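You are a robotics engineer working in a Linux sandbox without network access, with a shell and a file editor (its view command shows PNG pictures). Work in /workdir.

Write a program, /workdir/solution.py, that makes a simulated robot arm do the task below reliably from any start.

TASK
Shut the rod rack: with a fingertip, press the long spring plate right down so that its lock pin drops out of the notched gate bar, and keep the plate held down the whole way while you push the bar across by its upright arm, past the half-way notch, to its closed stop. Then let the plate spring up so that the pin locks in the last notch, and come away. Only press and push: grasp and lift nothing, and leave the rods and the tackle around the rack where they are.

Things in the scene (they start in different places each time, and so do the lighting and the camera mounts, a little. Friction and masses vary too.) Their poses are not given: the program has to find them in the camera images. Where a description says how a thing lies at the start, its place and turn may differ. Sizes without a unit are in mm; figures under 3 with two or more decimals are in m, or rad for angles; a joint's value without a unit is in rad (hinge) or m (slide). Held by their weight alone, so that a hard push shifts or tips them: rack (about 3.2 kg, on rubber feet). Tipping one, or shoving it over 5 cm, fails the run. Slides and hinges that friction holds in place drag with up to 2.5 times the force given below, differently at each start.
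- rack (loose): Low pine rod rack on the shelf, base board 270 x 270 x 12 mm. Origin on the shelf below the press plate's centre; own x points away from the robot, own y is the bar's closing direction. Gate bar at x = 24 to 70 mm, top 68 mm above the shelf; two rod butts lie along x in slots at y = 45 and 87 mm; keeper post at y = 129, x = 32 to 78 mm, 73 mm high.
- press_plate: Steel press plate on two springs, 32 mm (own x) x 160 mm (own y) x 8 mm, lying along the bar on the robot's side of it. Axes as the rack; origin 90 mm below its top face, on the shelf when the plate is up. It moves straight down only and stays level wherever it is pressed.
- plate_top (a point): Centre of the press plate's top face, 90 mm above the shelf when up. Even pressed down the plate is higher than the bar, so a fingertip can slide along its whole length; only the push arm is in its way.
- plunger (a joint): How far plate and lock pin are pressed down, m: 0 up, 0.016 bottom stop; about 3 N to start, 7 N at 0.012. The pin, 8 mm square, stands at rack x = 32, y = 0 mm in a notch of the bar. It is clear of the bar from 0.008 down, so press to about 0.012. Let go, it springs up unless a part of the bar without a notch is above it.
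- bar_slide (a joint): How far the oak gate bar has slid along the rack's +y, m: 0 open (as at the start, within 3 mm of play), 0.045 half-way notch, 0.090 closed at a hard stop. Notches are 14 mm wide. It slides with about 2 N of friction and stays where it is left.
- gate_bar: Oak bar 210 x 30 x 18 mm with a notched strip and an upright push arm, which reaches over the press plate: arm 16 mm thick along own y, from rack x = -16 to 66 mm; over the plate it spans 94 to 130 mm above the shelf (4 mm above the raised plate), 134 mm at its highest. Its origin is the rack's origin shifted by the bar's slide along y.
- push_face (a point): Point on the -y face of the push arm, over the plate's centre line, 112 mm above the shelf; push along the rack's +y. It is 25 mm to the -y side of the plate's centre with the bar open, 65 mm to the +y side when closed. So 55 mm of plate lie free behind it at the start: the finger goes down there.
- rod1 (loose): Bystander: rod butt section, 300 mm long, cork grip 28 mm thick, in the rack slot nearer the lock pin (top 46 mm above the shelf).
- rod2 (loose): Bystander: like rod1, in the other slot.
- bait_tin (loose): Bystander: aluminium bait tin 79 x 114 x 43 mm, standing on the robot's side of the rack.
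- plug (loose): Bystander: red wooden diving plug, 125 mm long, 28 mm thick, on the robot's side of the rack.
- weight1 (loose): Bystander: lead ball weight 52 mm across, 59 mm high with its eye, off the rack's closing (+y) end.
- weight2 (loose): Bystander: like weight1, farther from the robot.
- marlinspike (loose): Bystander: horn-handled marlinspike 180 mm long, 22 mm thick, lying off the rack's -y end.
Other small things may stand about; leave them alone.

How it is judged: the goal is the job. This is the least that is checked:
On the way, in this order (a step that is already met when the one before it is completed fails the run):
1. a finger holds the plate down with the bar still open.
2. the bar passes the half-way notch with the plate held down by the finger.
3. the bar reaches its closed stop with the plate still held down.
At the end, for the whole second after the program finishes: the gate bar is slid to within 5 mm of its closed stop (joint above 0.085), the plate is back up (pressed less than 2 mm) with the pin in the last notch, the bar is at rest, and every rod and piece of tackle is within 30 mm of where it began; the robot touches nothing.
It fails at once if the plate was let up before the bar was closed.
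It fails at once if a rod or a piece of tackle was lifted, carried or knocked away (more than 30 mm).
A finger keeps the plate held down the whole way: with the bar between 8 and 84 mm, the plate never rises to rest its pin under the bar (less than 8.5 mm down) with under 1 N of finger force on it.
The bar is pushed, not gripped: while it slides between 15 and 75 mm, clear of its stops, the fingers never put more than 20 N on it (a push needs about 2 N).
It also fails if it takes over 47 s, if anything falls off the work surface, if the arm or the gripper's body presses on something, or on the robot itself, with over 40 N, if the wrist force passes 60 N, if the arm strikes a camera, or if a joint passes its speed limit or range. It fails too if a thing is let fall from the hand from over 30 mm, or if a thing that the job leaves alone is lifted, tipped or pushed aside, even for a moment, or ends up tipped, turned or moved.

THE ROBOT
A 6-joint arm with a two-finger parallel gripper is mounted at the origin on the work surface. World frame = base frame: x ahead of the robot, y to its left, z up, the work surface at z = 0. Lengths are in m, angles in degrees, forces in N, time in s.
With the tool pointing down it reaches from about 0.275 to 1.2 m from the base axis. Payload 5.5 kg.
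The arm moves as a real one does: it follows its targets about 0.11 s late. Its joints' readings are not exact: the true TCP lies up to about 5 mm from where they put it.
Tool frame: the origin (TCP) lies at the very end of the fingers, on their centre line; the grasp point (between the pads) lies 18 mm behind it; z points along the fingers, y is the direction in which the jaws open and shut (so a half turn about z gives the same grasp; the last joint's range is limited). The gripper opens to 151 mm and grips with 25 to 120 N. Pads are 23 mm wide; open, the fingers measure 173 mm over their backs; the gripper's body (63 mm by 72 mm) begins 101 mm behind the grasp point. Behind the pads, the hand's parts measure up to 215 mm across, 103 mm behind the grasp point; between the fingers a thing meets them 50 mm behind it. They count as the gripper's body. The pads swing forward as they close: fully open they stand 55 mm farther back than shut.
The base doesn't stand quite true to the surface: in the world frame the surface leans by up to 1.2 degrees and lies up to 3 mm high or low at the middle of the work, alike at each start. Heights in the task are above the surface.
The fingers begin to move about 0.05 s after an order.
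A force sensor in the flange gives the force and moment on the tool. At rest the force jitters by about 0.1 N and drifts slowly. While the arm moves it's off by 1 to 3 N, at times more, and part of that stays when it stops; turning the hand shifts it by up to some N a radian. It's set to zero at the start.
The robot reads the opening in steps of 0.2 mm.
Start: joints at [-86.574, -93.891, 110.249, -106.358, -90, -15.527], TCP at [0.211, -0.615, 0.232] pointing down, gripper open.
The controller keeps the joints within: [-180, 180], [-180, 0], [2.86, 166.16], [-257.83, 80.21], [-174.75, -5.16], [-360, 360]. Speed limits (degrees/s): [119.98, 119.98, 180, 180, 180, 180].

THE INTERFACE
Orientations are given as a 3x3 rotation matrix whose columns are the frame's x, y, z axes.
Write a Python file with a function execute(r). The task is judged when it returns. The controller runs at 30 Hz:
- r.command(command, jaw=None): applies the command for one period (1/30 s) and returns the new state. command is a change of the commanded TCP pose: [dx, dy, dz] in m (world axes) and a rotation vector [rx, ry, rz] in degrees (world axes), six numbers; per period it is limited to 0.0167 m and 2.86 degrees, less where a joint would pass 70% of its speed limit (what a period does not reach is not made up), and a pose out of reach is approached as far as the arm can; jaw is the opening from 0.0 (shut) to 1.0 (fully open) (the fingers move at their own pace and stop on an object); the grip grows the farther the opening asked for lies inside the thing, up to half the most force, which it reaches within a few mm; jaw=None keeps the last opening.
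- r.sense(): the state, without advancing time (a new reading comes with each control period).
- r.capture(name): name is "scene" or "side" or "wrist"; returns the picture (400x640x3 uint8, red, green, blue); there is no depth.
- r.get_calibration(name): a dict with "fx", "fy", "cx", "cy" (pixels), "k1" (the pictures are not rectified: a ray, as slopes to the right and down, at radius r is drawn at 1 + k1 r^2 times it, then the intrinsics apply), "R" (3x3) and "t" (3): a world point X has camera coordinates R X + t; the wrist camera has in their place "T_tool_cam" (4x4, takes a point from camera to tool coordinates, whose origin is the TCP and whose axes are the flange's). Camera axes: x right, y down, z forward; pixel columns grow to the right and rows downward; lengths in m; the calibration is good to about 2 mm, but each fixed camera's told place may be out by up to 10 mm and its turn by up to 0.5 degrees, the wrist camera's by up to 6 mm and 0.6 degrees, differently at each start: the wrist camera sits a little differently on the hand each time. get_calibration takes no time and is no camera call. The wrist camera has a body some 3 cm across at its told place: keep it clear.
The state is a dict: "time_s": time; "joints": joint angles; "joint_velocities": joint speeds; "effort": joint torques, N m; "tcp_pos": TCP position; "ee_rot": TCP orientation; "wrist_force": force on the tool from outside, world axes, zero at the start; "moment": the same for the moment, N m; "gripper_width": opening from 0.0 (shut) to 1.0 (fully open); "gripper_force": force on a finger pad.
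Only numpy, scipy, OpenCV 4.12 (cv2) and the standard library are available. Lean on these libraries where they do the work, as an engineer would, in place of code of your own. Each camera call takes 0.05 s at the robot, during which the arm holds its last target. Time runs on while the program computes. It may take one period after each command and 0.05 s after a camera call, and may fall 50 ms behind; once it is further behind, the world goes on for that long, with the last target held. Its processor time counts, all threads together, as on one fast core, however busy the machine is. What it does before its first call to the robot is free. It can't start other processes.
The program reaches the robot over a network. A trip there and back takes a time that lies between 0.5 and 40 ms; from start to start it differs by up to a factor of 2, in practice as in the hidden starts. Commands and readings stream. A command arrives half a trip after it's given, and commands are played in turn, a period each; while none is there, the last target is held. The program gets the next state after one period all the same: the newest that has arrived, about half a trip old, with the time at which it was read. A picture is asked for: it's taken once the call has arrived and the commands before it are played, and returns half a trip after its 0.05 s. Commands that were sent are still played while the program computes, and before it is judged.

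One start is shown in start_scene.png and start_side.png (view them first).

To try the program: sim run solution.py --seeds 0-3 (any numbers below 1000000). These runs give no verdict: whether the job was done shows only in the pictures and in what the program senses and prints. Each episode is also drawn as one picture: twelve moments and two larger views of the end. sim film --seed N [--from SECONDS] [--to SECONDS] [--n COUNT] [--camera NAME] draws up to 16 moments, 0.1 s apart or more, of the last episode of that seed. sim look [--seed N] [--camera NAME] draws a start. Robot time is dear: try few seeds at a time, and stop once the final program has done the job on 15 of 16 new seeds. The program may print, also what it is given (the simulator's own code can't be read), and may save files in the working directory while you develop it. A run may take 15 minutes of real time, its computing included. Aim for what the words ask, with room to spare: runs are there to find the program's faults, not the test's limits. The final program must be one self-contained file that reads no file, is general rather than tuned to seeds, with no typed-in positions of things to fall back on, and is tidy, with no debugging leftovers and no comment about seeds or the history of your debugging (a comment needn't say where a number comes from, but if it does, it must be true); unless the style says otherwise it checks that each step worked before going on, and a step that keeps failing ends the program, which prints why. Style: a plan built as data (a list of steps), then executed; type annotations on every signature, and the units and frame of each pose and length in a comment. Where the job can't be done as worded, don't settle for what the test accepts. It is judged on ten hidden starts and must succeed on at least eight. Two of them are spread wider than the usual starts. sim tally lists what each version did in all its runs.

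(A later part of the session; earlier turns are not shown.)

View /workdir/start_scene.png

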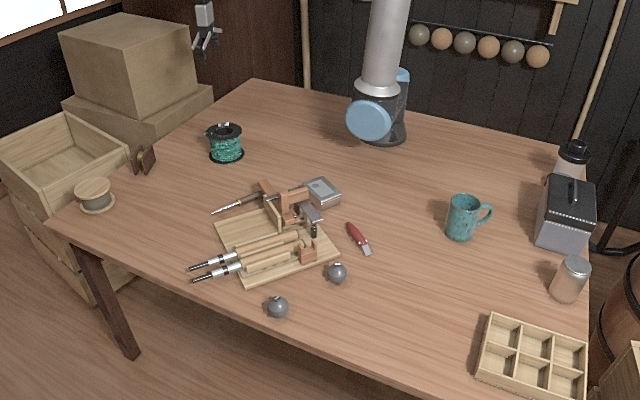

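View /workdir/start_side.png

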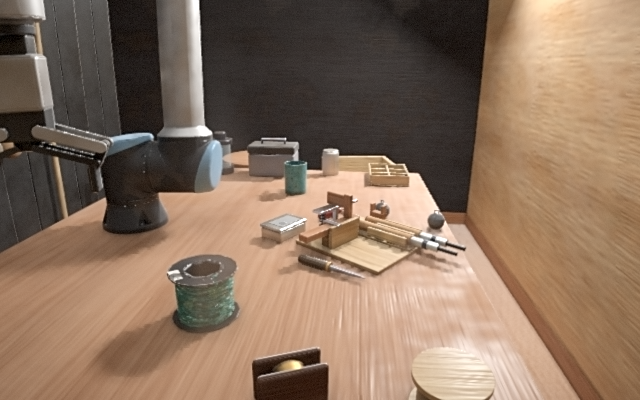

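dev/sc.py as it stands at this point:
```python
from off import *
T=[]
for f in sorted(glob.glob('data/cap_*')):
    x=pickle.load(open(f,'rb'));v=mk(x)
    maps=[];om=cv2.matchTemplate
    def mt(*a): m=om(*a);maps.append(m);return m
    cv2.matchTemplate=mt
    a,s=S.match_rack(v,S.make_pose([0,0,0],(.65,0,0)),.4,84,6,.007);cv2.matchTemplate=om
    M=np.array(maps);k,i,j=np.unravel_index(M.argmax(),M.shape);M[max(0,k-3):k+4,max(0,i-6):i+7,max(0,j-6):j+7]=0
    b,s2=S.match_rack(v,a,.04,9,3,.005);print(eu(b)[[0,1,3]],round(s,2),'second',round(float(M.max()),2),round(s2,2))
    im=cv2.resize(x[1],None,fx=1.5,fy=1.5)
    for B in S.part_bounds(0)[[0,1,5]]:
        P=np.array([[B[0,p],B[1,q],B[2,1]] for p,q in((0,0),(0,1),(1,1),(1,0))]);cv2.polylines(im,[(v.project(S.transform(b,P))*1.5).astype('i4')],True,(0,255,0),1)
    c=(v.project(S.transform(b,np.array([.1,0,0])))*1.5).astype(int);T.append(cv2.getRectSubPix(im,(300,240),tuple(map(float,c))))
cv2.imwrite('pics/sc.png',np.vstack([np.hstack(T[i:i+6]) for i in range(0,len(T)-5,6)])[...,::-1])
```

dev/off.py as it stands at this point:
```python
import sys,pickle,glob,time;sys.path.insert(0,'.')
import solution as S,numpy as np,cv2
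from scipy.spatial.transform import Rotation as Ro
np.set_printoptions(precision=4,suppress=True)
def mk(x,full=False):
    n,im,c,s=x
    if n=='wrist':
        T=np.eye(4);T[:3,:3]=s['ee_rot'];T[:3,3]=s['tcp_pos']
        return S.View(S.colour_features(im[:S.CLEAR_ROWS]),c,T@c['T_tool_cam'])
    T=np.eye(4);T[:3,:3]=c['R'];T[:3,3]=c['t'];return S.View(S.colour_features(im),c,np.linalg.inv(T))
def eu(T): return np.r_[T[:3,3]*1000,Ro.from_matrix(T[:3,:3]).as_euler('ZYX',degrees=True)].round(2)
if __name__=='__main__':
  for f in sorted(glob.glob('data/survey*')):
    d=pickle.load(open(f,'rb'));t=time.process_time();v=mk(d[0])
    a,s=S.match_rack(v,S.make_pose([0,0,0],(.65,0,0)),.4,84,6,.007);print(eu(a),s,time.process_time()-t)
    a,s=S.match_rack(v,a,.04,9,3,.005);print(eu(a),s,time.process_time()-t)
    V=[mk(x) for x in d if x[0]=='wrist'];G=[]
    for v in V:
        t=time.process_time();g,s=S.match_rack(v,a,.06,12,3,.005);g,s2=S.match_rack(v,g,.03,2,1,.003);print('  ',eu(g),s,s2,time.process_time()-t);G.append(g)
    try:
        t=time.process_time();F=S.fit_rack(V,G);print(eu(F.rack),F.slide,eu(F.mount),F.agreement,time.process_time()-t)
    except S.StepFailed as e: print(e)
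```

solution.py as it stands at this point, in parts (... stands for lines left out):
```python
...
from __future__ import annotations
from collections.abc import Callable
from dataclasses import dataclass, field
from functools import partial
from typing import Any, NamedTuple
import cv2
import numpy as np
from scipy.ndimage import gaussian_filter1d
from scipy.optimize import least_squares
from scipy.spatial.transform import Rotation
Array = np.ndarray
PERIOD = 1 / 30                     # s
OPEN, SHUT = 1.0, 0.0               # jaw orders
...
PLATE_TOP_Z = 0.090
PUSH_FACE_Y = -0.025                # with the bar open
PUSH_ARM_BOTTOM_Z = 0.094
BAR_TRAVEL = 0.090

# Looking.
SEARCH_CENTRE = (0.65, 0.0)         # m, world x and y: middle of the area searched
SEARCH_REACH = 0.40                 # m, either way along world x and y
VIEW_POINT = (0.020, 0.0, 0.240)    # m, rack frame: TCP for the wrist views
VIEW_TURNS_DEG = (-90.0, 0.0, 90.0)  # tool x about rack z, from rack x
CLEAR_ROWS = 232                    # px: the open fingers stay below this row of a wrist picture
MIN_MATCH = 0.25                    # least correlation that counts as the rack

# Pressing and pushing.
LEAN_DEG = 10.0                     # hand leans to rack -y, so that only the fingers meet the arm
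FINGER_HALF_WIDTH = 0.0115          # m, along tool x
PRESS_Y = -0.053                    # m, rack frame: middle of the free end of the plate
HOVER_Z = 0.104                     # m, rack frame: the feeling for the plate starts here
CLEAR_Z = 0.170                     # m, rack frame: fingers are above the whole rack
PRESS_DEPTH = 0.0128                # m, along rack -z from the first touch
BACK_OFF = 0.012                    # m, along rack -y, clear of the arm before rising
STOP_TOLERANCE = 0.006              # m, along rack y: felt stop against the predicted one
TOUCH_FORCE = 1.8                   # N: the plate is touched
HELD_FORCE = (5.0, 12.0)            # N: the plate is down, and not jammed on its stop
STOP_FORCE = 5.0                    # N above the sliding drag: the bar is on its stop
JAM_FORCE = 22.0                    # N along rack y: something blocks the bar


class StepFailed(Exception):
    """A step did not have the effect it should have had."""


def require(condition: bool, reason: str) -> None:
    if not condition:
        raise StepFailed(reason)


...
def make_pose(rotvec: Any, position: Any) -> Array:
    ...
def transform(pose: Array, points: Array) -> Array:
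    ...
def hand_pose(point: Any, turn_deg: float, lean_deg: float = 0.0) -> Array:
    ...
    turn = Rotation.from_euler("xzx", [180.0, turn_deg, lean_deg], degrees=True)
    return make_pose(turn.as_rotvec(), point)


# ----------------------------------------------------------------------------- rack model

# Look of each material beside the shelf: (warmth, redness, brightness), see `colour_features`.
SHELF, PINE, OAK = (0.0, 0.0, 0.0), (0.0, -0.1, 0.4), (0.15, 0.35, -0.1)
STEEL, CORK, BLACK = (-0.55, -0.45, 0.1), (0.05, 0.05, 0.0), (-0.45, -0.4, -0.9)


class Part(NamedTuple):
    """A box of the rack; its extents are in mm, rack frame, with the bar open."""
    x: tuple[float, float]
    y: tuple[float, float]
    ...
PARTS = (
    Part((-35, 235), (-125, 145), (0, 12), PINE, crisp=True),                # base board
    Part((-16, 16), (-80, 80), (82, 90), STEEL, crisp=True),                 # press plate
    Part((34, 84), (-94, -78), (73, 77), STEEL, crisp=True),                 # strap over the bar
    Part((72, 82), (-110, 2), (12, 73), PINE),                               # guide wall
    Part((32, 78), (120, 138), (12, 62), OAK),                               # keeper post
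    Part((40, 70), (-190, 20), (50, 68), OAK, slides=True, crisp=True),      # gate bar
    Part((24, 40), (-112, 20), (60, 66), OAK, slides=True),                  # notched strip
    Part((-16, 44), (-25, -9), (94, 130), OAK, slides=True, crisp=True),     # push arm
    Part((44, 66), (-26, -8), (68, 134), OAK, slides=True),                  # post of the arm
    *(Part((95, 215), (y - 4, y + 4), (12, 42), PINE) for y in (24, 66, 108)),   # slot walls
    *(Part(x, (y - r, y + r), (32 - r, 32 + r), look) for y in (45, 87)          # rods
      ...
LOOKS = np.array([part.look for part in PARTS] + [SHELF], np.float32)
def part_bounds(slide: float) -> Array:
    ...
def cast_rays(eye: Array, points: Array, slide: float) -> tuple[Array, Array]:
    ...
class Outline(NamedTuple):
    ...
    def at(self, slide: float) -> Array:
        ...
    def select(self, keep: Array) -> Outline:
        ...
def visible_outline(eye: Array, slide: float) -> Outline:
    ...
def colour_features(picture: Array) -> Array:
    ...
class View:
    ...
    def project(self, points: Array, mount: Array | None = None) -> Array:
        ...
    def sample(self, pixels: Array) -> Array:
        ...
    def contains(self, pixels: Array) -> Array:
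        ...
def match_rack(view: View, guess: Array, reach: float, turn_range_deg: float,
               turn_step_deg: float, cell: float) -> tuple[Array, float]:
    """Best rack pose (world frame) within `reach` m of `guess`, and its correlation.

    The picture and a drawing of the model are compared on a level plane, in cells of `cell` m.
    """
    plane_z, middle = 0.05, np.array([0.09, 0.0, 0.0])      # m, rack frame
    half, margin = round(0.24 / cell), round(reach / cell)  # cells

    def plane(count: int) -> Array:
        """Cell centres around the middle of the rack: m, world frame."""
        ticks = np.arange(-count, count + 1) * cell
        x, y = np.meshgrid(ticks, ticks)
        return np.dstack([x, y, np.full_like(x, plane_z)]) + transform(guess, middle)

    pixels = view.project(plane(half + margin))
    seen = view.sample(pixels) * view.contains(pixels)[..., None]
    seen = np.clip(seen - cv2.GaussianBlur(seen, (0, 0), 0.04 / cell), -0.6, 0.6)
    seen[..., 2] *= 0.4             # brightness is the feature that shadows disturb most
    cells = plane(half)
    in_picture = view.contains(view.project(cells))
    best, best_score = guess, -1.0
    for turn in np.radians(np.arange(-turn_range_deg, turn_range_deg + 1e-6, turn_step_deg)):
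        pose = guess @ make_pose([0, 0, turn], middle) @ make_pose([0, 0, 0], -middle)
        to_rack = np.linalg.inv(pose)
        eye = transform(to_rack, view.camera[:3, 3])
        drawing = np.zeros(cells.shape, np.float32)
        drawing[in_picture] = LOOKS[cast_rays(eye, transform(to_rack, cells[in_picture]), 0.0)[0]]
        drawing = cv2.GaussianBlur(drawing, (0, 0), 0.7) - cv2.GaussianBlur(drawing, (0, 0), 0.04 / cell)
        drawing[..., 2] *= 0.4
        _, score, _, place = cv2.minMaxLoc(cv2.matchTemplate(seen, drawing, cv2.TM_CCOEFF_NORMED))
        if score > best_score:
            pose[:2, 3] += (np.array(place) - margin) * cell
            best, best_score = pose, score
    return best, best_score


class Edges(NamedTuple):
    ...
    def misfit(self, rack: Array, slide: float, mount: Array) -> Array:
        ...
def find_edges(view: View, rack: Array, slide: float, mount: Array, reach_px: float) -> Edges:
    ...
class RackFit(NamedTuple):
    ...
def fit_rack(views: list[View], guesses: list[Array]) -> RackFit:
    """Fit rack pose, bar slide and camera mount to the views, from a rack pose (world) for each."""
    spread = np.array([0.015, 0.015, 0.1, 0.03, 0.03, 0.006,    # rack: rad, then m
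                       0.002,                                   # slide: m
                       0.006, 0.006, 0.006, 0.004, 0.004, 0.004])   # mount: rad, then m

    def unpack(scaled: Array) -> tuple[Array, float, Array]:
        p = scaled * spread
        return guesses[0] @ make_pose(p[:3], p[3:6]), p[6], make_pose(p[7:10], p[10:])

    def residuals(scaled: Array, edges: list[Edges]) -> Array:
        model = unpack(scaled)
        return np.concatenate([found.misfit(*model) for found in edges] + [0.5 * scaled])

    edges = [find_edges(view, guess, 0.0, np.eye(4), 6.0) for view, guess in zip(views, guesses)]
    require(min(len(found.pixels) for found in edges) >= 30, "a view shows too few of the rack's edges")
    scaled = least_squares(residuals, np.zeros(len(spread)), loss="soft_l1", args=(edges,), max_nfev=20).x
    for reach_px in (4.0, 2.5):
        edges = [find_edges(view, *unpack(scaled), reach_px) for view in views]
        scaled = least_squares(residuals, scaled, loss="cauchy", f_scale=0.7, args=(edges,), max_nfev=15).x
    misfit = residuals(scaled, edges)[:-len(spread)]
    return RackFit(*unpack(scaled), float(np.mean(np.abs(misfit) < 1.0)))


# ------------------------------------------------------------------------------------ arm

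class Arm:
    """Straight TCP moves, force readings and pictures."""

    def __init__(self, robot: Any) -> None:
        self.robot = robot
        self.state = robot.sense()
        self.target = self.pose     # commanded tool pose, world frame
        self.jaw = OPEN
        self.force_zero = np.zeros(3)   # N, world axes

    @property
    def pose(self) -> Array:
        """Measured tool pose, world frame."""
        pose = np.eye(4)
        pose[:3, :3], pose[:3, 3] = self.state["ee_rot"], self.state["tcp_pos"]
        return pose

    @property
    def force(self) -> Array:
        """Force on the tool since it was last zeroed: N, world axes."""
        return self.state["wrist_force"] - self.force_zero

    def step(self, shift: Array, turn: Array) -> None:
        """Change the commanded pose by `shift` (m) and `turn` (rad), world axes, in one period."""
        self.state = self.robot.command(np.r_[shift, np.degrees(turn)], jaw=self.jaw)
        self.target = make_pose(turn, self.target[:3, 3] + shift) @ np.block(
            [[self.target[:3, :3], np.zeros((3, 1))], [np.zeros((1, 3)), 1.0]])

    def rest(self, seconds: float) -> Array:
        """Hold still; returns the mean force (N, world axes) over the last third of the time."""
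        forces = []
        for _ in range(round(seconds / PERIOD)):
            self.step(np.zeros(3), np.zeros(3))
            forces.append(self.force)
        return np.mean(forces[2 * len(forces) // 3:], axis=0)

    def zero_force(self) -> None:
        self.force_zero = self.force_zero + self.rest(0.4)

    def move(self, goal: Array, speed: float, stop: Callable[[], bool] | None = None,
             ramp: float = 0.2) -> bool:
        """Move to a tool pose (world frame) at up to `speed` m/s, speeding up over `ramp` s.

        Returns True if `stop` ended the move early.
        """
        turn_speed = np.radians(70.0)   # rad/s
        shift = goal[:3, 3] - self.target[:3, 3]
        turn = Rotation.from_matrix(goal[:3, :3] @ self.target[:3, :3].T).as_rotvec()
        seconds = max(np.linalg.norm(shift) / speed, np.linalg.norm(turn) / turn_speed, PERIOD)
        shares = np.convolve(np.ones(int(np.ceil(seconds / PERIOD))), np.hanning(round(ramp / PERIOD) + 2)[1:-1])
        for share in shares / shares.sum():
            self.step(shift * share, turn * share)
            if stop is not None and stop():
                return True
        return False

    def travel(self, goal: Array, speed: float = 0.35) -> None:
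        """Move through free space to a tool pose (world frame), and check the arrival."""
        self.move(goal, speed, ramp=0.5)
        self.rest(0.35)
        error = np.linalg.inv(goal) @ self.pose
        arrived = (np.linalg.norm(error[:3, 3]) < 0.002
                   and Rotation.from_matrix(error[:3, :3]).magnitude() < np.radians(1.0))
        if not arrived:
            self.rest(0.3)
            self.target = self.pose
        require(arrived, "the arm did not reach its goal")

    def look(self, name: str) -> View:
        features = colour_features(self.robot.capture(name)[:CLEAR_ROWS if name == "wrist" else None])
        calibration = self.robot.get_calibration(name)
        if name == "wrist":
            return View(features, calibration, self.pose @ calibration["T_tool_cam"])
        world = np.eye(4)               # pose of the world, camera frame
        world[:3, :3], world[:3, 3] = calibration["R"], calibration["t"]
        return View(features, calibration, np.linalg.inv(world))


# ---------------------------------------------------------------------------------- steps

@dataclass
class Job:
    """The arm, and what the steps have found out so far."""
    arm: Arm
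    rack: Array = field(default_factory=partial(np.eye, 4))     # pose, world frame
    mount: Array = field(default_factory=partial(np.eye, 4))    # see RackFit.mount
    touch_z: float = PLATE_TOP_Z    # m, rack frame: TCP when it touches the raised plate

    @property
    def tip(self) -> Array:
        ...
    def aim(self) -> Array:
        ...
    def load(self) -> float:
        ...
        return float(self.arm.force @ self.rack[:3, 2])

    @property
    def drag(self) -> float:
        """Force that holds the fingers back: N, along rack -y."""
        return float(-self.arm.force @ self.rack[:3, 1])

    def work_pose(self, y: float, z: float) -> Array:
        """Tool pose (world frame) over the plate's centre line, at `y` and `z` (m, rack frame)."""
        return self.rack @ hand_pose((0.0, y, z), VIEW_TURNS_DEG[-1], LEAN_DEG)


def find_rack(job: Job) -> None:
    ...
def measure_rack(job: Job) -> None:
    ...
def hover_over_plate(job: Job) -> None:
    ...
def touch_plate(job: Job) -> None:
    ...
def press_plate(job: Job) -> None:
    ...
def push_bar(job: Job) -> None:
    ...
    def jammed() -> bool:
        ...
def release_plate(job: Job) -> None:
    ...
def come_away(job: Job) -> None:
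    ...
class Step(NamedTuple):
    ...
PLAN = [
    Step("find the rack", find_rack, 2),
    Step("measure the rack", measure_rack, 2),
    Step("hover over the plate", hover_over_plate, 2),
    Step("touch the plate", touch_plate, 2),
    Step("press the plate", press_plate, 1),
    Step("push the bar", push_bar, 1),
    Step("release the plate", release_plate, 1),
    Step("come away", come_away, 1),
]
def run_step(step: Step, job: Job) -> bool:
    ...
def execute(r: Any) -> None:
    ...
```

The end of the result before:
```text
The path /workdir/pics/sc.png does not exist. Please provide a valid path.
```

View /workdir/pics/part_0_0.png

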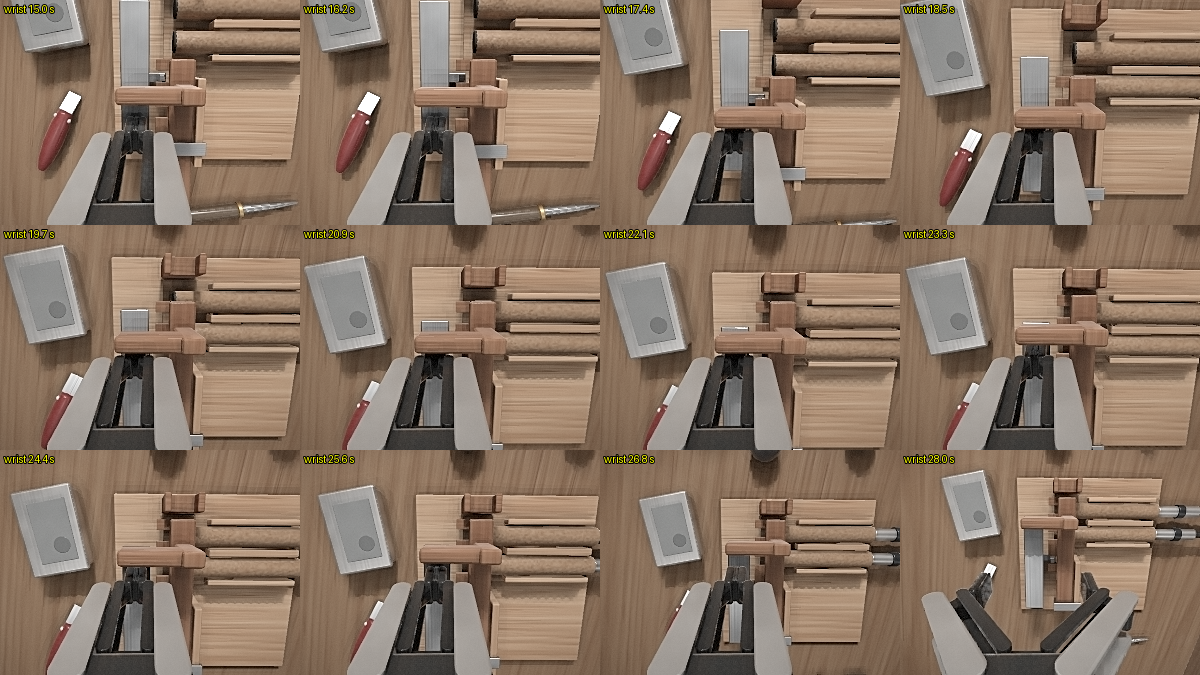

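```bash
cd /workdir; python3 dev/sc.py
```

View /workdir/pics/sc.png

```text
[ 427.97 -121.29  -12.  ] 0.33 second 0.28 0.36
[450.07  23.29 -15.  ] 0.34 second 0.27 0.39
[594.78  33.39  24.  ] 0.36 second 0.24 0.42
[583.06   3.   -30.  ] 0.39 second 0.35 0.4
[580.78 141.61 -24.  ] 0.42 second 0.25 0.46
[482.49 137.41  -6.  ] 0.37 second 0.23 0.43
[ 516.11 -105.08    9.  ] 0.39 second 0.33 0.45
[666.49  -4.59  -6.  ] 0.42 second 0.34 0.42
[652.12 123.71  -3.  ] 0.37 second 0.25 0.39
[438.12 188.71  -3.  ] 0.4 second 0.25 0.48
[556.4   -6.81  18.  ] 0.43 second 0.31 0.44
[ 562.07 -151.29   15.  ] 0.34 second 0.33 0.38
[581.19   3.1   36.  ] 0.42 second 0.29 0.43
[585.12   9.71  -3.  ] 0.37 second 0.32 0.38
[ 425.11 -191.08    9.  ] 0.39 second 0.32 0.43
[487.49 -23.41   6.  ] 0.41 second 0.28 0.42
[531.49  76.59   6.  ] 0.44 second 0.24 0.5
[636.49  42.41  -6.  ] 0.42 second 0.25 0.44
[673.49   9.41  -6.  ] 0.41 second 0.33 0.4
[665.11  42.08  -9.  ] 0.42 second 0.3 0.46
[644.97 -44.29 -12.  ] 0.39 second 0.32 0.39
[ 525.11 -127.92   -9.  ] 0.36 second 0.31 0.38
[532.07 -20.71 -15.  ] 0.39 second 0.3 0.42
[611.07   7.29 -15.  ] 0.45 second 0.37 0.48
```

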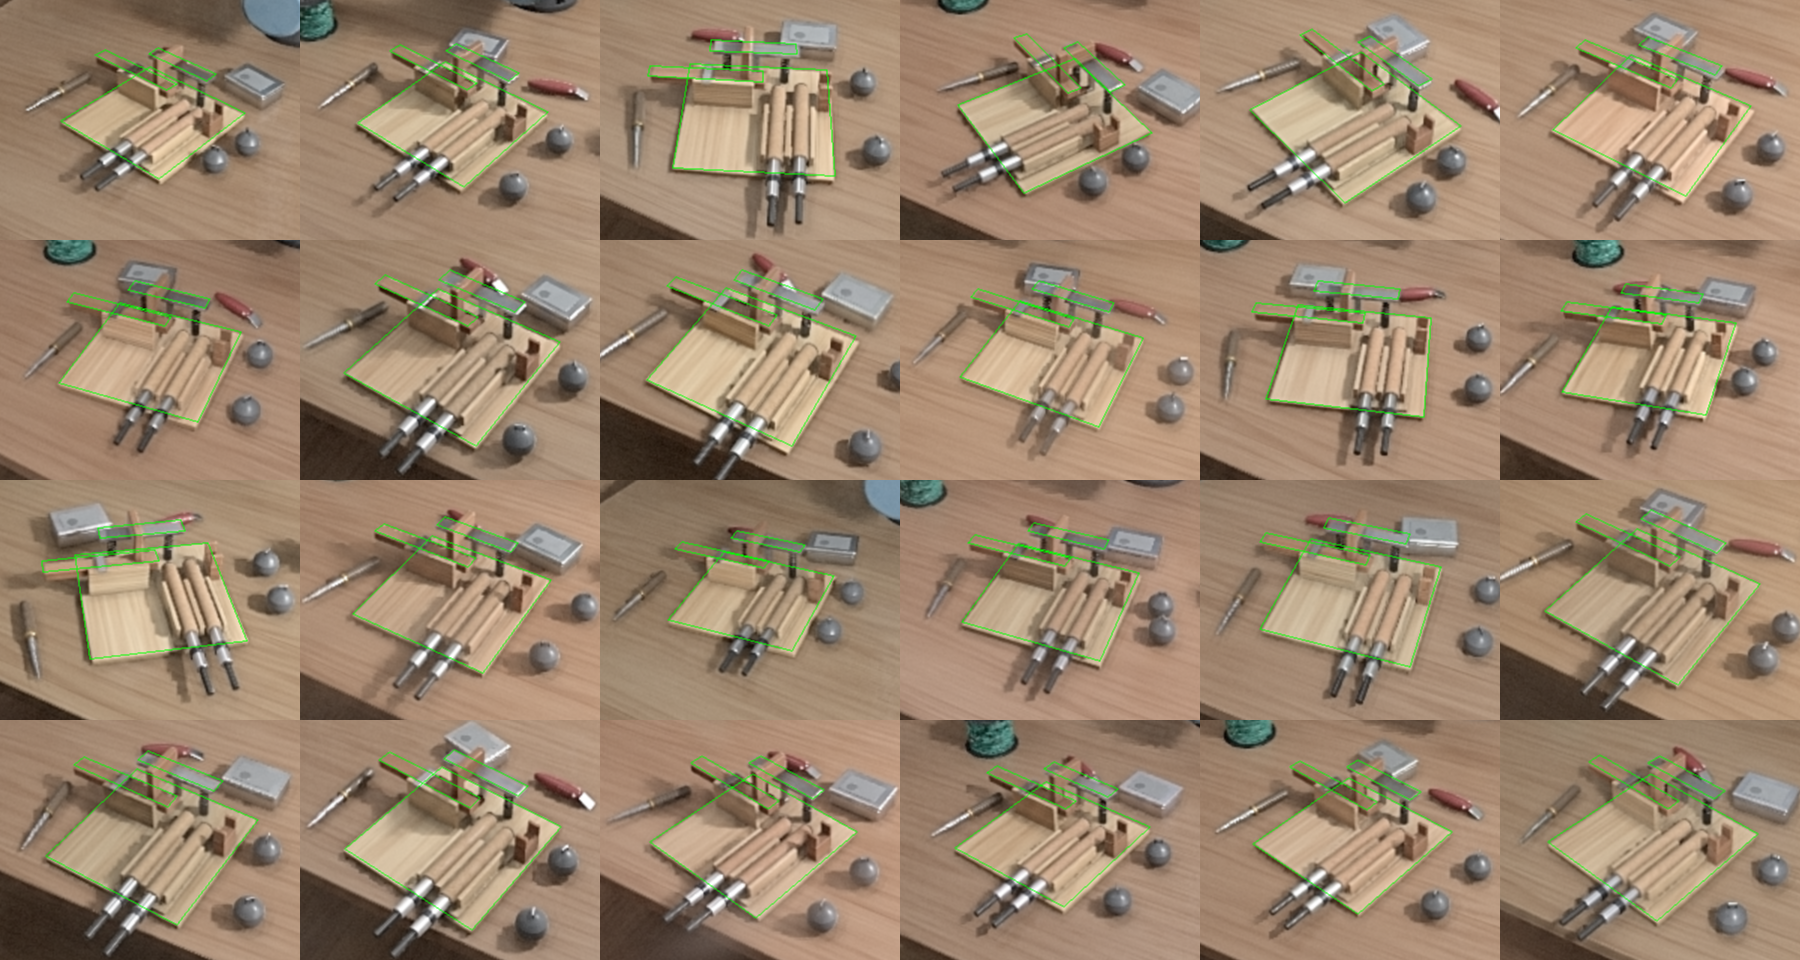

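```bash
cd /workdir; cat > dev/sc2.py <<'E'
from off import *
from solution import *
cv2.setNumThreads(1)
D=[]
for f in sorted(glob.glob('data/cap_*')):
    v=mk(pickle.load(open(f,'rb')));a,_=match_rack(v,make_pose([0,0,0],(.65,0,0)),.4,84,6,.007);a,_=match_rack(v,a,.04,9,3,.005);a,_=match_rack(v,a,.01,2,1,.003);D.append((v,a))
# mean looks
acc={}
for v,a in D:
    x,y=np.meshgrid(np.arange(-.25,.4,.004),np.arange(-.3,.3,.004));P=np.dstack([x,y,x*0+.05]).reshape(-1,3)
    i=cast_rays(transform(np.linalg.inv(a),v.camera[:3,3]),P,0)[0];F=v.sample(v.project(transform(a,P)).reshape(x.shape+(2,))).reshape(-1,3)
    F-=np.median(F[i==len(PARTS)],0)
    for k in set(i): acc.setdefault(k,[]).append(F[i==k].mean(0))
for k in sorted(acc): print(k,LOOKS[k],np.mean(acc[k],0).round(2),np.std(acc[k],0).round(2))
L2=np.array([np.mean(acc[k],0) for k in sorted(acc)],'f4')
def run(v,a,looks,hp,clip,wb,grow):
    cell=.007;mid=np.array([.09,0,0]);half=round(.24/cell);m=round(.4/cell);g=make_pose([0,0,0],(.65,0,0))
    def plane(c):
        t=np.arange(-c,c+1)*cell;x,y=np.meshgrid(t,t);return np.dstack([x,y,x*0+.05])+transform(g,mid)
    px=v.project(plane(half+m));s=v.sample(px)*v.contains(px)[...,None];s=np.clip(s-cv2.GaussianBlur(s,(0,0),hp/cell),-clip,clip);s[...,2]*=wb
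    M=[];C=plane(half);TT=np.arange(-84,85,6)
    for t in np.radians(TT):
        p=np.linalg.inv(g@make_pose([0,0,t],mid)@make_pose([0,0,0],-mid));i=cast_rays(transform(p,v.camera[:3,3]),transform(p,C.reshape(-1,3)),0)[0].reshape(C.shape[:2])
        d=looks[i];d=np.clip(cv2.GaussianBlur(d,(0,0),.7)-cv2.GaussianBlur(d,(0,0),hp/cell),-clip,clip);d[...,2]*=wb
        mask=cv2.dilate((i<len(PARTS)).astype('u1'),np.ones((2*grow+1,)*2)) if grow else None
        M.append(np.nan_to_num(cv2.matchTemplate(s,d,cv2.TM_CCOEFF_NORMED,mask=mask),posinf=0))
    M=np.array(M);c=(transform(a,mid)-transform(g,mid))/cell+m;j,i=int(round(c[0])),int(round(c[1]));k=np.abs(TT-eu(a)[3]).argmin()
    sl=np.s_[max(0,k-3):k+4,max(0,i-6):i+7,max(0,j-6):j+7];b=M[sl].max();M[sl]=0;return b,M.max()
for nm,cfg in [('o',(.04,.6,.4,0)),('l',(.04,.6,.4,0)),('l',(.02,.6,.4,0)),('l',(.02,.15,.4,0)),('l',(.04,.15,.4,0)),('l',(.04,.15,.8,0)),('l',(.04,.6,.4,3)),('l',(.02,.2,.6,3))]:
    t=time.time();R=np.array([run(v,a,LOOKS if nm=='o' else L2,*cfg) for v,a in D]);print(nm,cfg,R.mean(0),R[:,0].min(),R[:,1].max(),(R[:,0]/R[:,1]).min(),(time.time()-t)/24)
E
python3 dev/sc2.py
```

```text
0 [ 0.  -0.1  0.4] [-0.03 -0.08  0.12] [0.02 0.03 0.06]
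1 [-0.55 -0.45  0.1 ] [-0.25 -0.23 -0.07] [0.03 0.03 0.08]
2 [-0.55 -0.45  0.1 ] [-0.2  -0.19 -0.08] [0.04 0.04 0.15]
3 [ 0.  -0.1  0.4] [ 0.07  0.03 -0.16] [0.05 0.06 0.18]
4 [ 0.15  0.35 -0.1 ] [ 0.15  0.16 -0.27] [0.05 0.05 0.13]
5 [ 0.15  0.35 -0.1 ] [ 0.09  0.11 -0.21] [0.03 0.04 0.08]
6 [ 0.15  0.35 -0.1 ] [-0.02 -0.02 -0.14] [0.04 0.04 0.16]
7 [ 0.15  0.35 -0.1 ] [-0.    0.04 -0.01] [0.05 0.07 0.05]
8 [ 0.15  0.35 -0.1 ] [ 0.08  0.11 -0.21] [0.04 0.04 0.07]
9 [ 0.  -0.1  0.4] [-0.06 -0.11  0.18] [0.02 0.04 0.09]
10 [ 0.  -0.1  0.4] [-0.04 -0.07  0.18] [0.02 0.03 0.09]
11 [ 0.  -0.1  0.4] [-0.04 -0.08  0.21] [0.02 0.03 0.08]
12 [0.05 0.05 0.  ] [-0.01 -0.04  0.08] [0.02 0.03 0.06]
13 [-0.55 -0.45  0.1 ] [-0.24 -0.24 -0.1 ] [0.02 0.03 0.08]
14 [-0.45 -0.4  -0.9 ] [-0.15 -0.14 -0.46] [0.04 0.04 0.11]
15 [0.05 0.05 0.  ] [-0.   -0.03  0.06] [0.02 0.03 0.06]
16 [-0.55 -0.45  0.1 ] [-0.24 -0.24 -0.06] [0.03 0.03 0.05]
17 [-0.45 -0.4  -0.9 ] [-0.16 -0.15 -0.42] [0.05 0.05 0.08]
18 [0. 0. 0.] [-0.01 -0.01 -0.07] [0.01 0.02 0.05]
o (0.04, 0.6, 0.4, 0) [0.3935 0.294 ] 0.32536593 0.3717814 1.0509098 0.4566757281621297
l (0.04, 0.6, 0.4, 0) [0.4167 0.2954] 0.35526556 0.3489964 1.1653153 0.4444287121295929
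l (0.02, 0.6, 0.4, 0) [0.3518 0.1958] 0.27232477 0.22820547 1.3637489 0.4381054739157359
l (0.02, 0.15, 0.4, 0) [0.3899 0.1994] 0.29682565 0.242508 1.5679197 0.44820407032966614
l (0.04, 0.15, 0.4, 0) [0.4412 0.2813] 0.38065553 0.3854437 1.212882 0.4342688322067261
l (0.04, 0.15, 0.8, 0) [0.3871 0.2252] 0.3153611 0.32113665 1.2499568 0.4936699668566386
l (0.04, 0.6, 0.4, 3) [0.5081 0.3278] 0.42306283 0.39026737 1.240664 0.8682344555854797
l (0.02, 0.2, 0.6, 3) [0.4185 0.2193] 0.32479972 0.25983214 1.4028015 0.8426020642121633
```

```bash
cd /workdir; cat > dev/edit.py <<'E'
s=open('solution.py').read()
def rep(a,b):
    global s
    assert s.count(a)==1,a
    s=s.replace(a,b)
rep('''SHELF, PINE, OAK = (0.0, 0.0, 0.0), (0.0, -0.1, 0.4), (0.15, 0.35, -0.1)
STEEL, CORK, BLACK = (-0.55, -0.45, 0.1), (0.05, 0.05, 0.0), (-0.45, -0.4, -0.9)''',
'''SHELF, PINE, OAK = (0.0, 0.0, -0.06), (-0.03, -0.08, 0.13), (0.09, 0.12, -0.2)
STEEL, CORK, BLACK = (-0.25, -0.25, -0.07), (0.0, -0.03, 0.07), (-0.16, -0.16, -0.45)''')
rep('''    pixels = view.project(plane(half + margin))
    seen = view.sample(pixels) * view.contains(pixels)[..., None]
    seen = np.clip(seen - cv2.GaussianBlur(seen, (0, 0), 0.04 / cell), -0.6, 0.6)
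    seen[..., 2] *= 0.4             # brightness is the feature that shadows disturb most
''','''    def contrast(features: Array) -> Array:
        """Local contrast, capped so that vivid clutter does not outweigh the wooden rack."""
        local = np.clip(features - cv2.GaussianBlur(features, (0, 0), 0.02 / cell), -0.15, 0.15)
        return local * np.float32([1.0, 1.0, 0.4])          # shadows disturb brightness most

    pixels = view.project(plane(half + margin))
    seen = contrast(view.sample(pixels) * view.contains(pixels)[..., None])
''')
rep('''        drawing = cv2.GaussianBlur(drawing, (0, 0), 0.7) - cv2.GaussianBlur(drawing, (0, 0), 0.04 / cell)
        drawing[..., 2] *= 0.4
''','''        drawing = contrast(cv2.GaussianBlur(drawing, (0, 0), 0.7))
''')
rep("MIN_MATCH = 0.25                    # least correlation that counts as the rack",
"MIN_MATCH = 0.2                     # least correlation that counts as the rack\nMIN_AGREEMENT = 0.55                # least share of edges that must fit the rack's model")
a=s.index("PRESS_DEPTH = ");b=s.index("\n\nclass StepFailed")
s=s[:a]+'''PRESS_DEPTH = 0.0132                # m, along rack -z from the first touch; the arm gives a little
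CLEAR_DEPTH = 0.010                 # m, along rack -z: least depth at which the pin is well clear
CREEP_LENGTH = 0.010                # m, along rack y: the bar's last stretch is pushed slowly
BACK_OFF = 0.012                    # m, along rack -y, clear of the push arm before rising
STOP_TOLERANCE = 0.006              # m, along rack y: felt stop against the predicted one
TOUCH_FORCE = 1.8                   # N, along rack z: the plate is touched
HELD_FORCE = (4.0, 13.0)            # N, along rack z: the plate is down, not jammed on its stop
STOP_FORCE = 3.5                    # N above the sliding drag: the bar is on its stop
JAM_FORCE = 22.0                    # N, along rack y: something blocks the bar
'''+s[b:]
rep('''

# ------------------------------------------------------------------------------------ arm
''','''

def measure_slide(view: View, rack: Array, mount: Array, expected: float) -> float:
    """The bar's slide (m, along rack y), looked for within a few mm of `expected`."""
    edges = find_edges(view, rack, expected, mount, 7.0)
    crosswise = (edges.outline.slides > 0) & (edges.outline.tangents[:, 0] > 0)
    require(crosswise.sum() >= 5, "the push arm is not seen where it should be")
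    here, ahead = (edges.misfit(rack, expected + step, mount)[crosswise] for step in (0.0, 0.001))
    return expected + 0.001 * float(np.median(here / (here - ahead)))


# ------------------------------------------------------------------------------------ arm
''')
rep('''        self.target = make_pose(turn, self.target[:3, 3] + shift) @ np.block(
            [[self.target[:3, :3], np.zeros((3, 1))], [np.zeros((1, 3)), 1.0]])
''','''        self.target[:3, :3] = Rotation.from_rotvec(turn).as_matrix() @ self.target[:3, :3]
        self.target[:3, 3] += shift
''')
rep('''        shares = np.convolve(np.ones(int(np.ceil(seconds / PERIOD))), np.hanning(round(ramp / PERIOD) + 2)[1:-1])
''','''        easing = np.hanning(round(ramp / PERIOD) + 2)[1:-1]
        shares = np.convolve(np.ones(int(np.ceil(seconds / PERIOD))), easing)
''')
rep('''        """Move through free space to a tool pose (world frame), and check the arrival."""''',
'''        """Move through free space to a tool pose (world frame) at `speed` m/s; check the arrival."""''')
rep('''        """Hold still; returns the mean force (N, world axes) over the last third of the time."""''',
'''        """Hold still; returns the mean force (N, world axes) over the last third of `seconds`."""''')
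a=s.index("    touch_z: float = PLATE_TOP_Z");b=s.index("\n    @property\n    def tip")
s=s[:a]+'''    touch_z: float = PLATE_TOP_Z    # m, rack frame: TCP when it touches the raised plate
    depth: float = PRESS_DEPTH      # m, along rack -z: how far the plate is to be pressed
    sliding_drag: float = 0.0       # N, along rack -y: drag while the bar slides freely
'''+s[b:]
a=s.index("    def work_pose");
s=s[:a]+'''    @property
    def held_z(self) -> float:
        """TCP height that holds the plate down: m, rack frame."""
        return self.touch_z - self.depth

    @property
    def stop_y(self) -> float:
        """TCP place at which the leaning fingers hold the bar on its stop: m, rack frame."""
        lean = np.radians(LEAN_DEG)
        lead = FINGER_HALF_WIDTH / np.cos(lean) - (PUSH_ARM_BOTTOM_Z - self.held_z) * np.tan(lean)
        return PUSH_FACE_Y + BAR_TRAVEL - lead

    def work_pose(self, y: float, z: float) -> Array:
        """Tool pose (world frame) over the plate's centre line, at `y` and `z` (m, rack frame)."""
        return self.rack @ hand_pose((0.0, y, z), VIEW_TURNS_DEG[-1], LEAN_DEG)

    def view_pose(self, turn_deg: float) -> Array:
        """Tool pose (world frame) for a wrist view."""
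        return self.rack @ hand_pose(VIEW_POINT, turn_deg)


def find_rack(job: Job) -> None:
    view = job.arm.look("scene")
    area = make_pose([0, 0, 0], (*SEARCH_CENTRE, 0.0))      # world frame
    rough, _ = match_rack(view, area, SEARCH_REACH, 84.0, 6.0, 0.007)
    job.rack, score = match_rack(view, rough, 0.04, 9.0, 3.0, 0.005)
    require(score > MIN_MATCH, f"nothing in the scene picture looks like the rack (match {score:.2f})")


def measure_rack(job: Job) -> None:
    views, guesses = [], []
    for turn_deg in VIEW_TURNS_DEG:
        job.arm.travel(job.view_pose(turn_deg))
        view = job.arm.look("wrist")
        rough = job.rack if guesses else match_rack(view, job.rack, 0.06, 12.0, 3.0, 0.005)[0]
        guess, score = match_rack(view, rough, 0.03, 2.0, 1.0, 0.003)
        require(score > MIN_MATCH, f"the wrist camera does not see the rack (match {score:.2f})")
        job.rack = guess
        views.append(view)
        guesses.append(guess)
    fit = fit_rack(views, guesses)
    require(fit.agreement > MIN_AGREEMENT, f"only {fit.agreement:.0%} of the edges fit the rack's model")
    job.rack, job.mount = fit.rack, fit.mount


def unwind_wrist(job: Job) -> None:
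    """Go back by way of the middle view, so that the last joint turns the way it came."""
    job.arm.move(job.view_pose(VIEW_TURNS_DEG[1]), 0.35, ramp=0.5)


def shut_fingers(job: Job) -> None:
    job.arm.jaw = SHUT
    job.arm.travel(job.work_pose(PRESS_Y, CLEAR_Z + 0.02), 0.15)
    for _ in range(10):
        if job.arm.state["gripper_width"] < 0.02:
            return
        job.arm.rest(0.2)
    raise StepFailed("the fingers stay open")


def touch_plate(job: Job) -> None:
    arm = job.arm
    arm.zero_force()
    blocked = arm.move(job.work_pose(PRESS_Y, HOVER_Z), 0.07, lambda: job.load > 8.0, ramp=0.4)
    require(not blocked, "the fingers met something above the plate")
    arm.rest(0.2)
    arm.zero_force()

    def touching() -> bool:
        return job.load > TOUCH_FORCE and job.tip[2] < PLATE_TOP_Z + 0.009

    touched = arm.move(job.work_pose(PRESS_Y, PLATE_TOP_Z - 0.007), 0.008, touching)
    require(touched, "the fingers did not meet the plate")
    job.touch_z = job.tip[2]
    load = arm.rest(0.3) @ job.rack[:3, 2]
    require(load > TOUCH_FORCE, f"the touch did not last ({load:.1f} N)")


def rise(job: Job) -> None:
    job.arm.travel(job.work_pose(job.aim[1], CLEAR_Z), 0.1)


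def press_plate(job: Job) -> None:
    job.arm.move(job.work_pose(job.aim[1], job.held_z), 0.012, lambda: job.load > HELD_FORCE[1])
    load = job.arm.rest(0.4) @ job.rack[:3, 2]
    require(HELD_FORCE[0] < load < HELD_FORCE[1], f"the plate pushes back with {load:.1f} N")
    require(job.touch_z - job.tip[2] > CLEAR_DEPTH, "the plate did not go down far enough")


def push_bar(job: Job) -> None:
    drags = []

    def jammed() -> bool:
        drags.append(job.drag)
        return job.drag > JAM_FORCE

    blocked = job.arm.move(job.work_pose(job.stop_y - CREEP_LENGTH, job.held_z), 0.022, jammed, ramp=0.3)
    require(not blocked, f"the bar is blocked {1000 * (job.stop_y - job.tip[1]):.0f} mm before its stop")
    require(job.touch_z - job.tip[2] > CLEAR_DEPTH, "the fingers have ridden up")
    job.sliding_drag = float(np.median(drags[-20:]))


def press_deeper(job: Job) -> None:
    """Take the push off the bar, in case it binds on the pin, and lower the pin further."""
    job.arm.move(job.work_pose(job.aim[1] - 0.006, job.held_z), 0.022)
    job.depth += 0.001
    job.arm.move(job.work_pose(job.aim[1], job.held_z), 0.012)
    job.arm.rest(0.2)


def seat_bar(job: Job) -> None:
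    limit = job.sliding_drag + STOP_FORCE
    goal = job.work_pose(job.stop_y + STOP_TOLERANCE, job.held_z)
    require(job.arm.move(goal, 0.005, lambda: job.drag > limit), "no stop was felt")
    drag = -job.arm.rest(0.25) @ job.rack[:3, 1]
    require(drag > job.sliding_drag + STOP_FORCE / 2, "the bar gave way again")
    short = job.stop_y - job.tip[1]
    require(short < STOP_TOLERANCE, f"the bar stuck {1000 * short:.0f} mm before its stop")


def release_plate(job: Job) -> None:
    """Let the plate up; it follows the fingers to the top only if the pin is in a notch."""
    arm = job.arm
    y = job.aim[1] - BACK_OFF
    arm.move(job.work_pose(y, job.held_z), 0.025)
    arm.move(job.work_pose(y, job.touch_z - 0.002), 0.015)
    nearly_up = arm.rest(0.4)
    arm.move(job.work_pose(y, job.touch_z + 0.005), 0.02)
    spring = (nearly_up - arm.rest(0.4)) @ job.rack[:3, 2]
    require(spring > TOUCH_FORCE, "the plate did not follow the fingers up")


def push_home_again(job: Job) -> None:
    press_plate(job)
    seat_bar(job)


def come_away(job: Job) -> None:
    rise(job)
    job.arm.jaw = OPEN
    job.arm.travel(job.view_pose(VIEW_TURNS_DEG[-1]), 0.15)


def confirm_shut(job: Job) -> None:
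    job.arm.rest(0.5)
    slide = measure_slide(job.arm.look("wrist"), job.rack, job.mount, BAR_TRAVEL)
    require(abs(slide - BAR_TRAVEL) < 0.004, f"the bar is seen at {1000 * slide:.0f} mm")


# ----------------------------------------------------------------------------------- plan

class Step(NamedTuple):
    name: str
    action: Callable[[Job], None]   # raises StepFailed if its check fails
    tries: int
    recover: Callable[[Job], None] | None = None    # done before each further try


PLAN = [
    Step("find the rack", find_rack, 2),
    Step("measure the rack", measure_rack, 2, unwind_wrist),
    Step("shut the fingers above the plate", shut_fingers, 2),
    Step("touch the plate", touch_plate, 3, rise),
    Step("press the plate down", press_plate, 2),
    Step("push the bar across", push_bar, 3, press_deeper),
    Step("seat the bar on its stop", seat_bar, 3),
    Step("let the plate spring up", release_plate, 2, push_home_again),
    Step("come away", come_away, 2),
    Step("confirm that the rack is shut", confirm_shut, 2),
]


def run_step(step: Step, job: Job) -> bool:
    for attempt in range(1, step.tries + 1):
        try:
            if attempt > 1 and step.recover is not None:
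                step.recover(job)
            step.action(job)
            return True
        except StepFailed as reason:
            print(f"Try {attempt} of {step.tries} to {step.name} failed: {reason}.")
    return False


def withdraw(job: Job) -> None:
    """After a failure, take the fingers out of the rack if they are in it."""
    if job.arm.jaw == SHUT:
        y = job.aim[1] - BACK_OFF
        job.arm.move(job.work_pose(y, job.aim[2]), 0.025)
        job.arm.move(job.work_pose(y, CLEAR_Z), 0.06)


def execute(r: Any) -> None:
    job = Job(Arm(r))
    for step in PLAN:
        if not run_step(step, job):
            print(f"Stopped: could not {step.name}.")
            withdraw(job)
            return
    print("The rack is shut and locked.")
'''
open('solution.py','w').write(s)
E
python3 dev/edit.py; python3 dev/sc.py
cat > dev/ana.py <<'E'
from off import *
T=[]
for f in sys.argv[1:]:
    d=pickle.load(open(f,'rb'));R=d['rack'];W=[x for x in d['pics'] if x[0]=='wrist'];V=[mk(x) for x in W]
    v=mk(d['pics'][0]);a,_=S.match_rack(v,S.make_pose([0,0,0],(.65,0,0)),.4,84,6,.007);a,s0=S.match_rack(v,a,.04,9,3,.005)
    g,_=S.match_rack(V[0],a,.06,12,3,.005);G=[];sc=[s0]
    for v in V[:3]: g,s=S.match_rack(v,g,.03,2,1,.003);G.append(g);sc.append(s)
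    F=S.fit_rack(V[:3],G)
    try: sl=S.measure_slide(V[-1],R,d['mount'],.09)
    except S.StepFailed: sl=np.nan
    # rack shift: static edges before and after
    from scipy.optimize import least_squares
    sh=[]
    for v,q in((V[2],0),(V[-1],.09)):
        e=S.find_edges(v,R,q,d['mount'],4);k=e.outline.slides==0
        sh.append(least_squares(lambda p:e.misfit(R@S.make_pose([0,0,p[2]/100],[p[0]/1e3,p[1]/1e3,0]),q,d['mount'])[k],np.zeros(3),loss='cauchy',f_scale=.5).x)
    L=d['log'];m={x[0].split()[0]:x[1] for x in d['marks']}
    P=(np.array([s['tcp_pos'] for c,s in L])-R[:3,3])@R[:3,:3]*1000;Fo=np.array([s['wrist_force'] for c,s in L])@R[:3,:3]
    i1=m['let'] if 'let' in m else m['release'];dep=d['touch']*1000-P[m['push']:i1,2]
    print(f[-9:-4],eu(R),'sc',np.round(sc,2),'agr %.2f'%F.agreement,'d',(eu(F.rack)-eu(R))[:2].round(1),'touch %.1f dep %.1f-%.1f ymax %.1f slide %.1f'%(d['touch']*1e3,dep.min(),dep.max(),P[:,1][m['push']:i1+9].max(),sl*1e3),'shift',(sh[1]-sh[0]).round(1))
    T.append(W[-1][1][:280,130:520])
while len(T)%4:T.append(T[0]*0)
cv2.imwrite('pics/end.png',np.vstack([np.hstack(T[i:i+4]) for i in range(0,len(T),4)])[...,::-1])
E
python3 dev/ana.py data/run_*
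```

```text
[ 427.97 -119.29  -12.  ] 0.3 second 0.19 0.34
[450.07  23.29 -15.  ] 0.33 second 0.2 0.42
[594.78  33.39  24.  ] 0.37 second 0.19 0.45
[578.06   3.   -30.  ] 0.36 second 0.21 0.35
[580.78 141.61 -24.  ] 0.39 second 0.21 0.47
[482.49 137.41  -6.  ] 0.32 second 0.19 0.45
[ 516.11 -105.08    9.  ] 0.37 second 0.22 0.47
[664.49  -4.59  -6.  ] 0.4 second 0.27 0.41
[655.49 133.41  -6.  ] 0.36 second 0.2 0.39
[438.12 188.71  -3.  ] 0.35 second 0.18 0.48
[556.4   -6.81  18.  ] 0.46 second 0.19 0.48
[ 562.07 -151.29   15.  ] 0.35 second 0.23 0.41
[581.19   3.1   36.  ] 0.43 second 0.2 0.45
[585.12   9.71  -3.  ] 0.39 second 0.24 0.4
[ 420.11 -191.08    9.  ] 0.39 second 0.23 0.45
[487.49 -23.41   6.  ] 0.45 second 0.18 0.46
[531.49  79.59   6.  ] 0.45 second 0.2 0.54
[636.49  42.41  -6.  ] 0.45 second 0.21 0.47
[673.49   9.41  -6.  ] 0.4 second 0.22 0.41
[665.11  42.08  -9.  ] 0.39 second 0.2 0.47
[644.11 -53.92  -9.  ] 0.39 second 0.23 0.39
[ 525.11 -127.92   -9.  ] 0.36 second 0.2 0.4
[532.07 -20.71 -15.  ] 0.38 second 0.19 0.42
[611.07   7.29 -15.  ] 0.45 second 0.28 0.47
_4246 [424.65  91.18   1.06  19.53   0.46  -0.72] sc [0.52 0.58 0.62 0.52] agr 0.81 d [0. 0.] touch 92.1 dep 11.5-12.6 ymax 56.0 slide 88.5 shift [ 0. -0.  0.]
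_5431 [543.12   1.63   0.83   9.42   0.6   -0.63] sc [0.48 0.57 0.58 0.56] agr 0.81 d [0. 0.] touch 91.5 dep 11.5-12.5 ymax 56.4 slide 90.0 shift [-0.1  1.9 -0. ]
```

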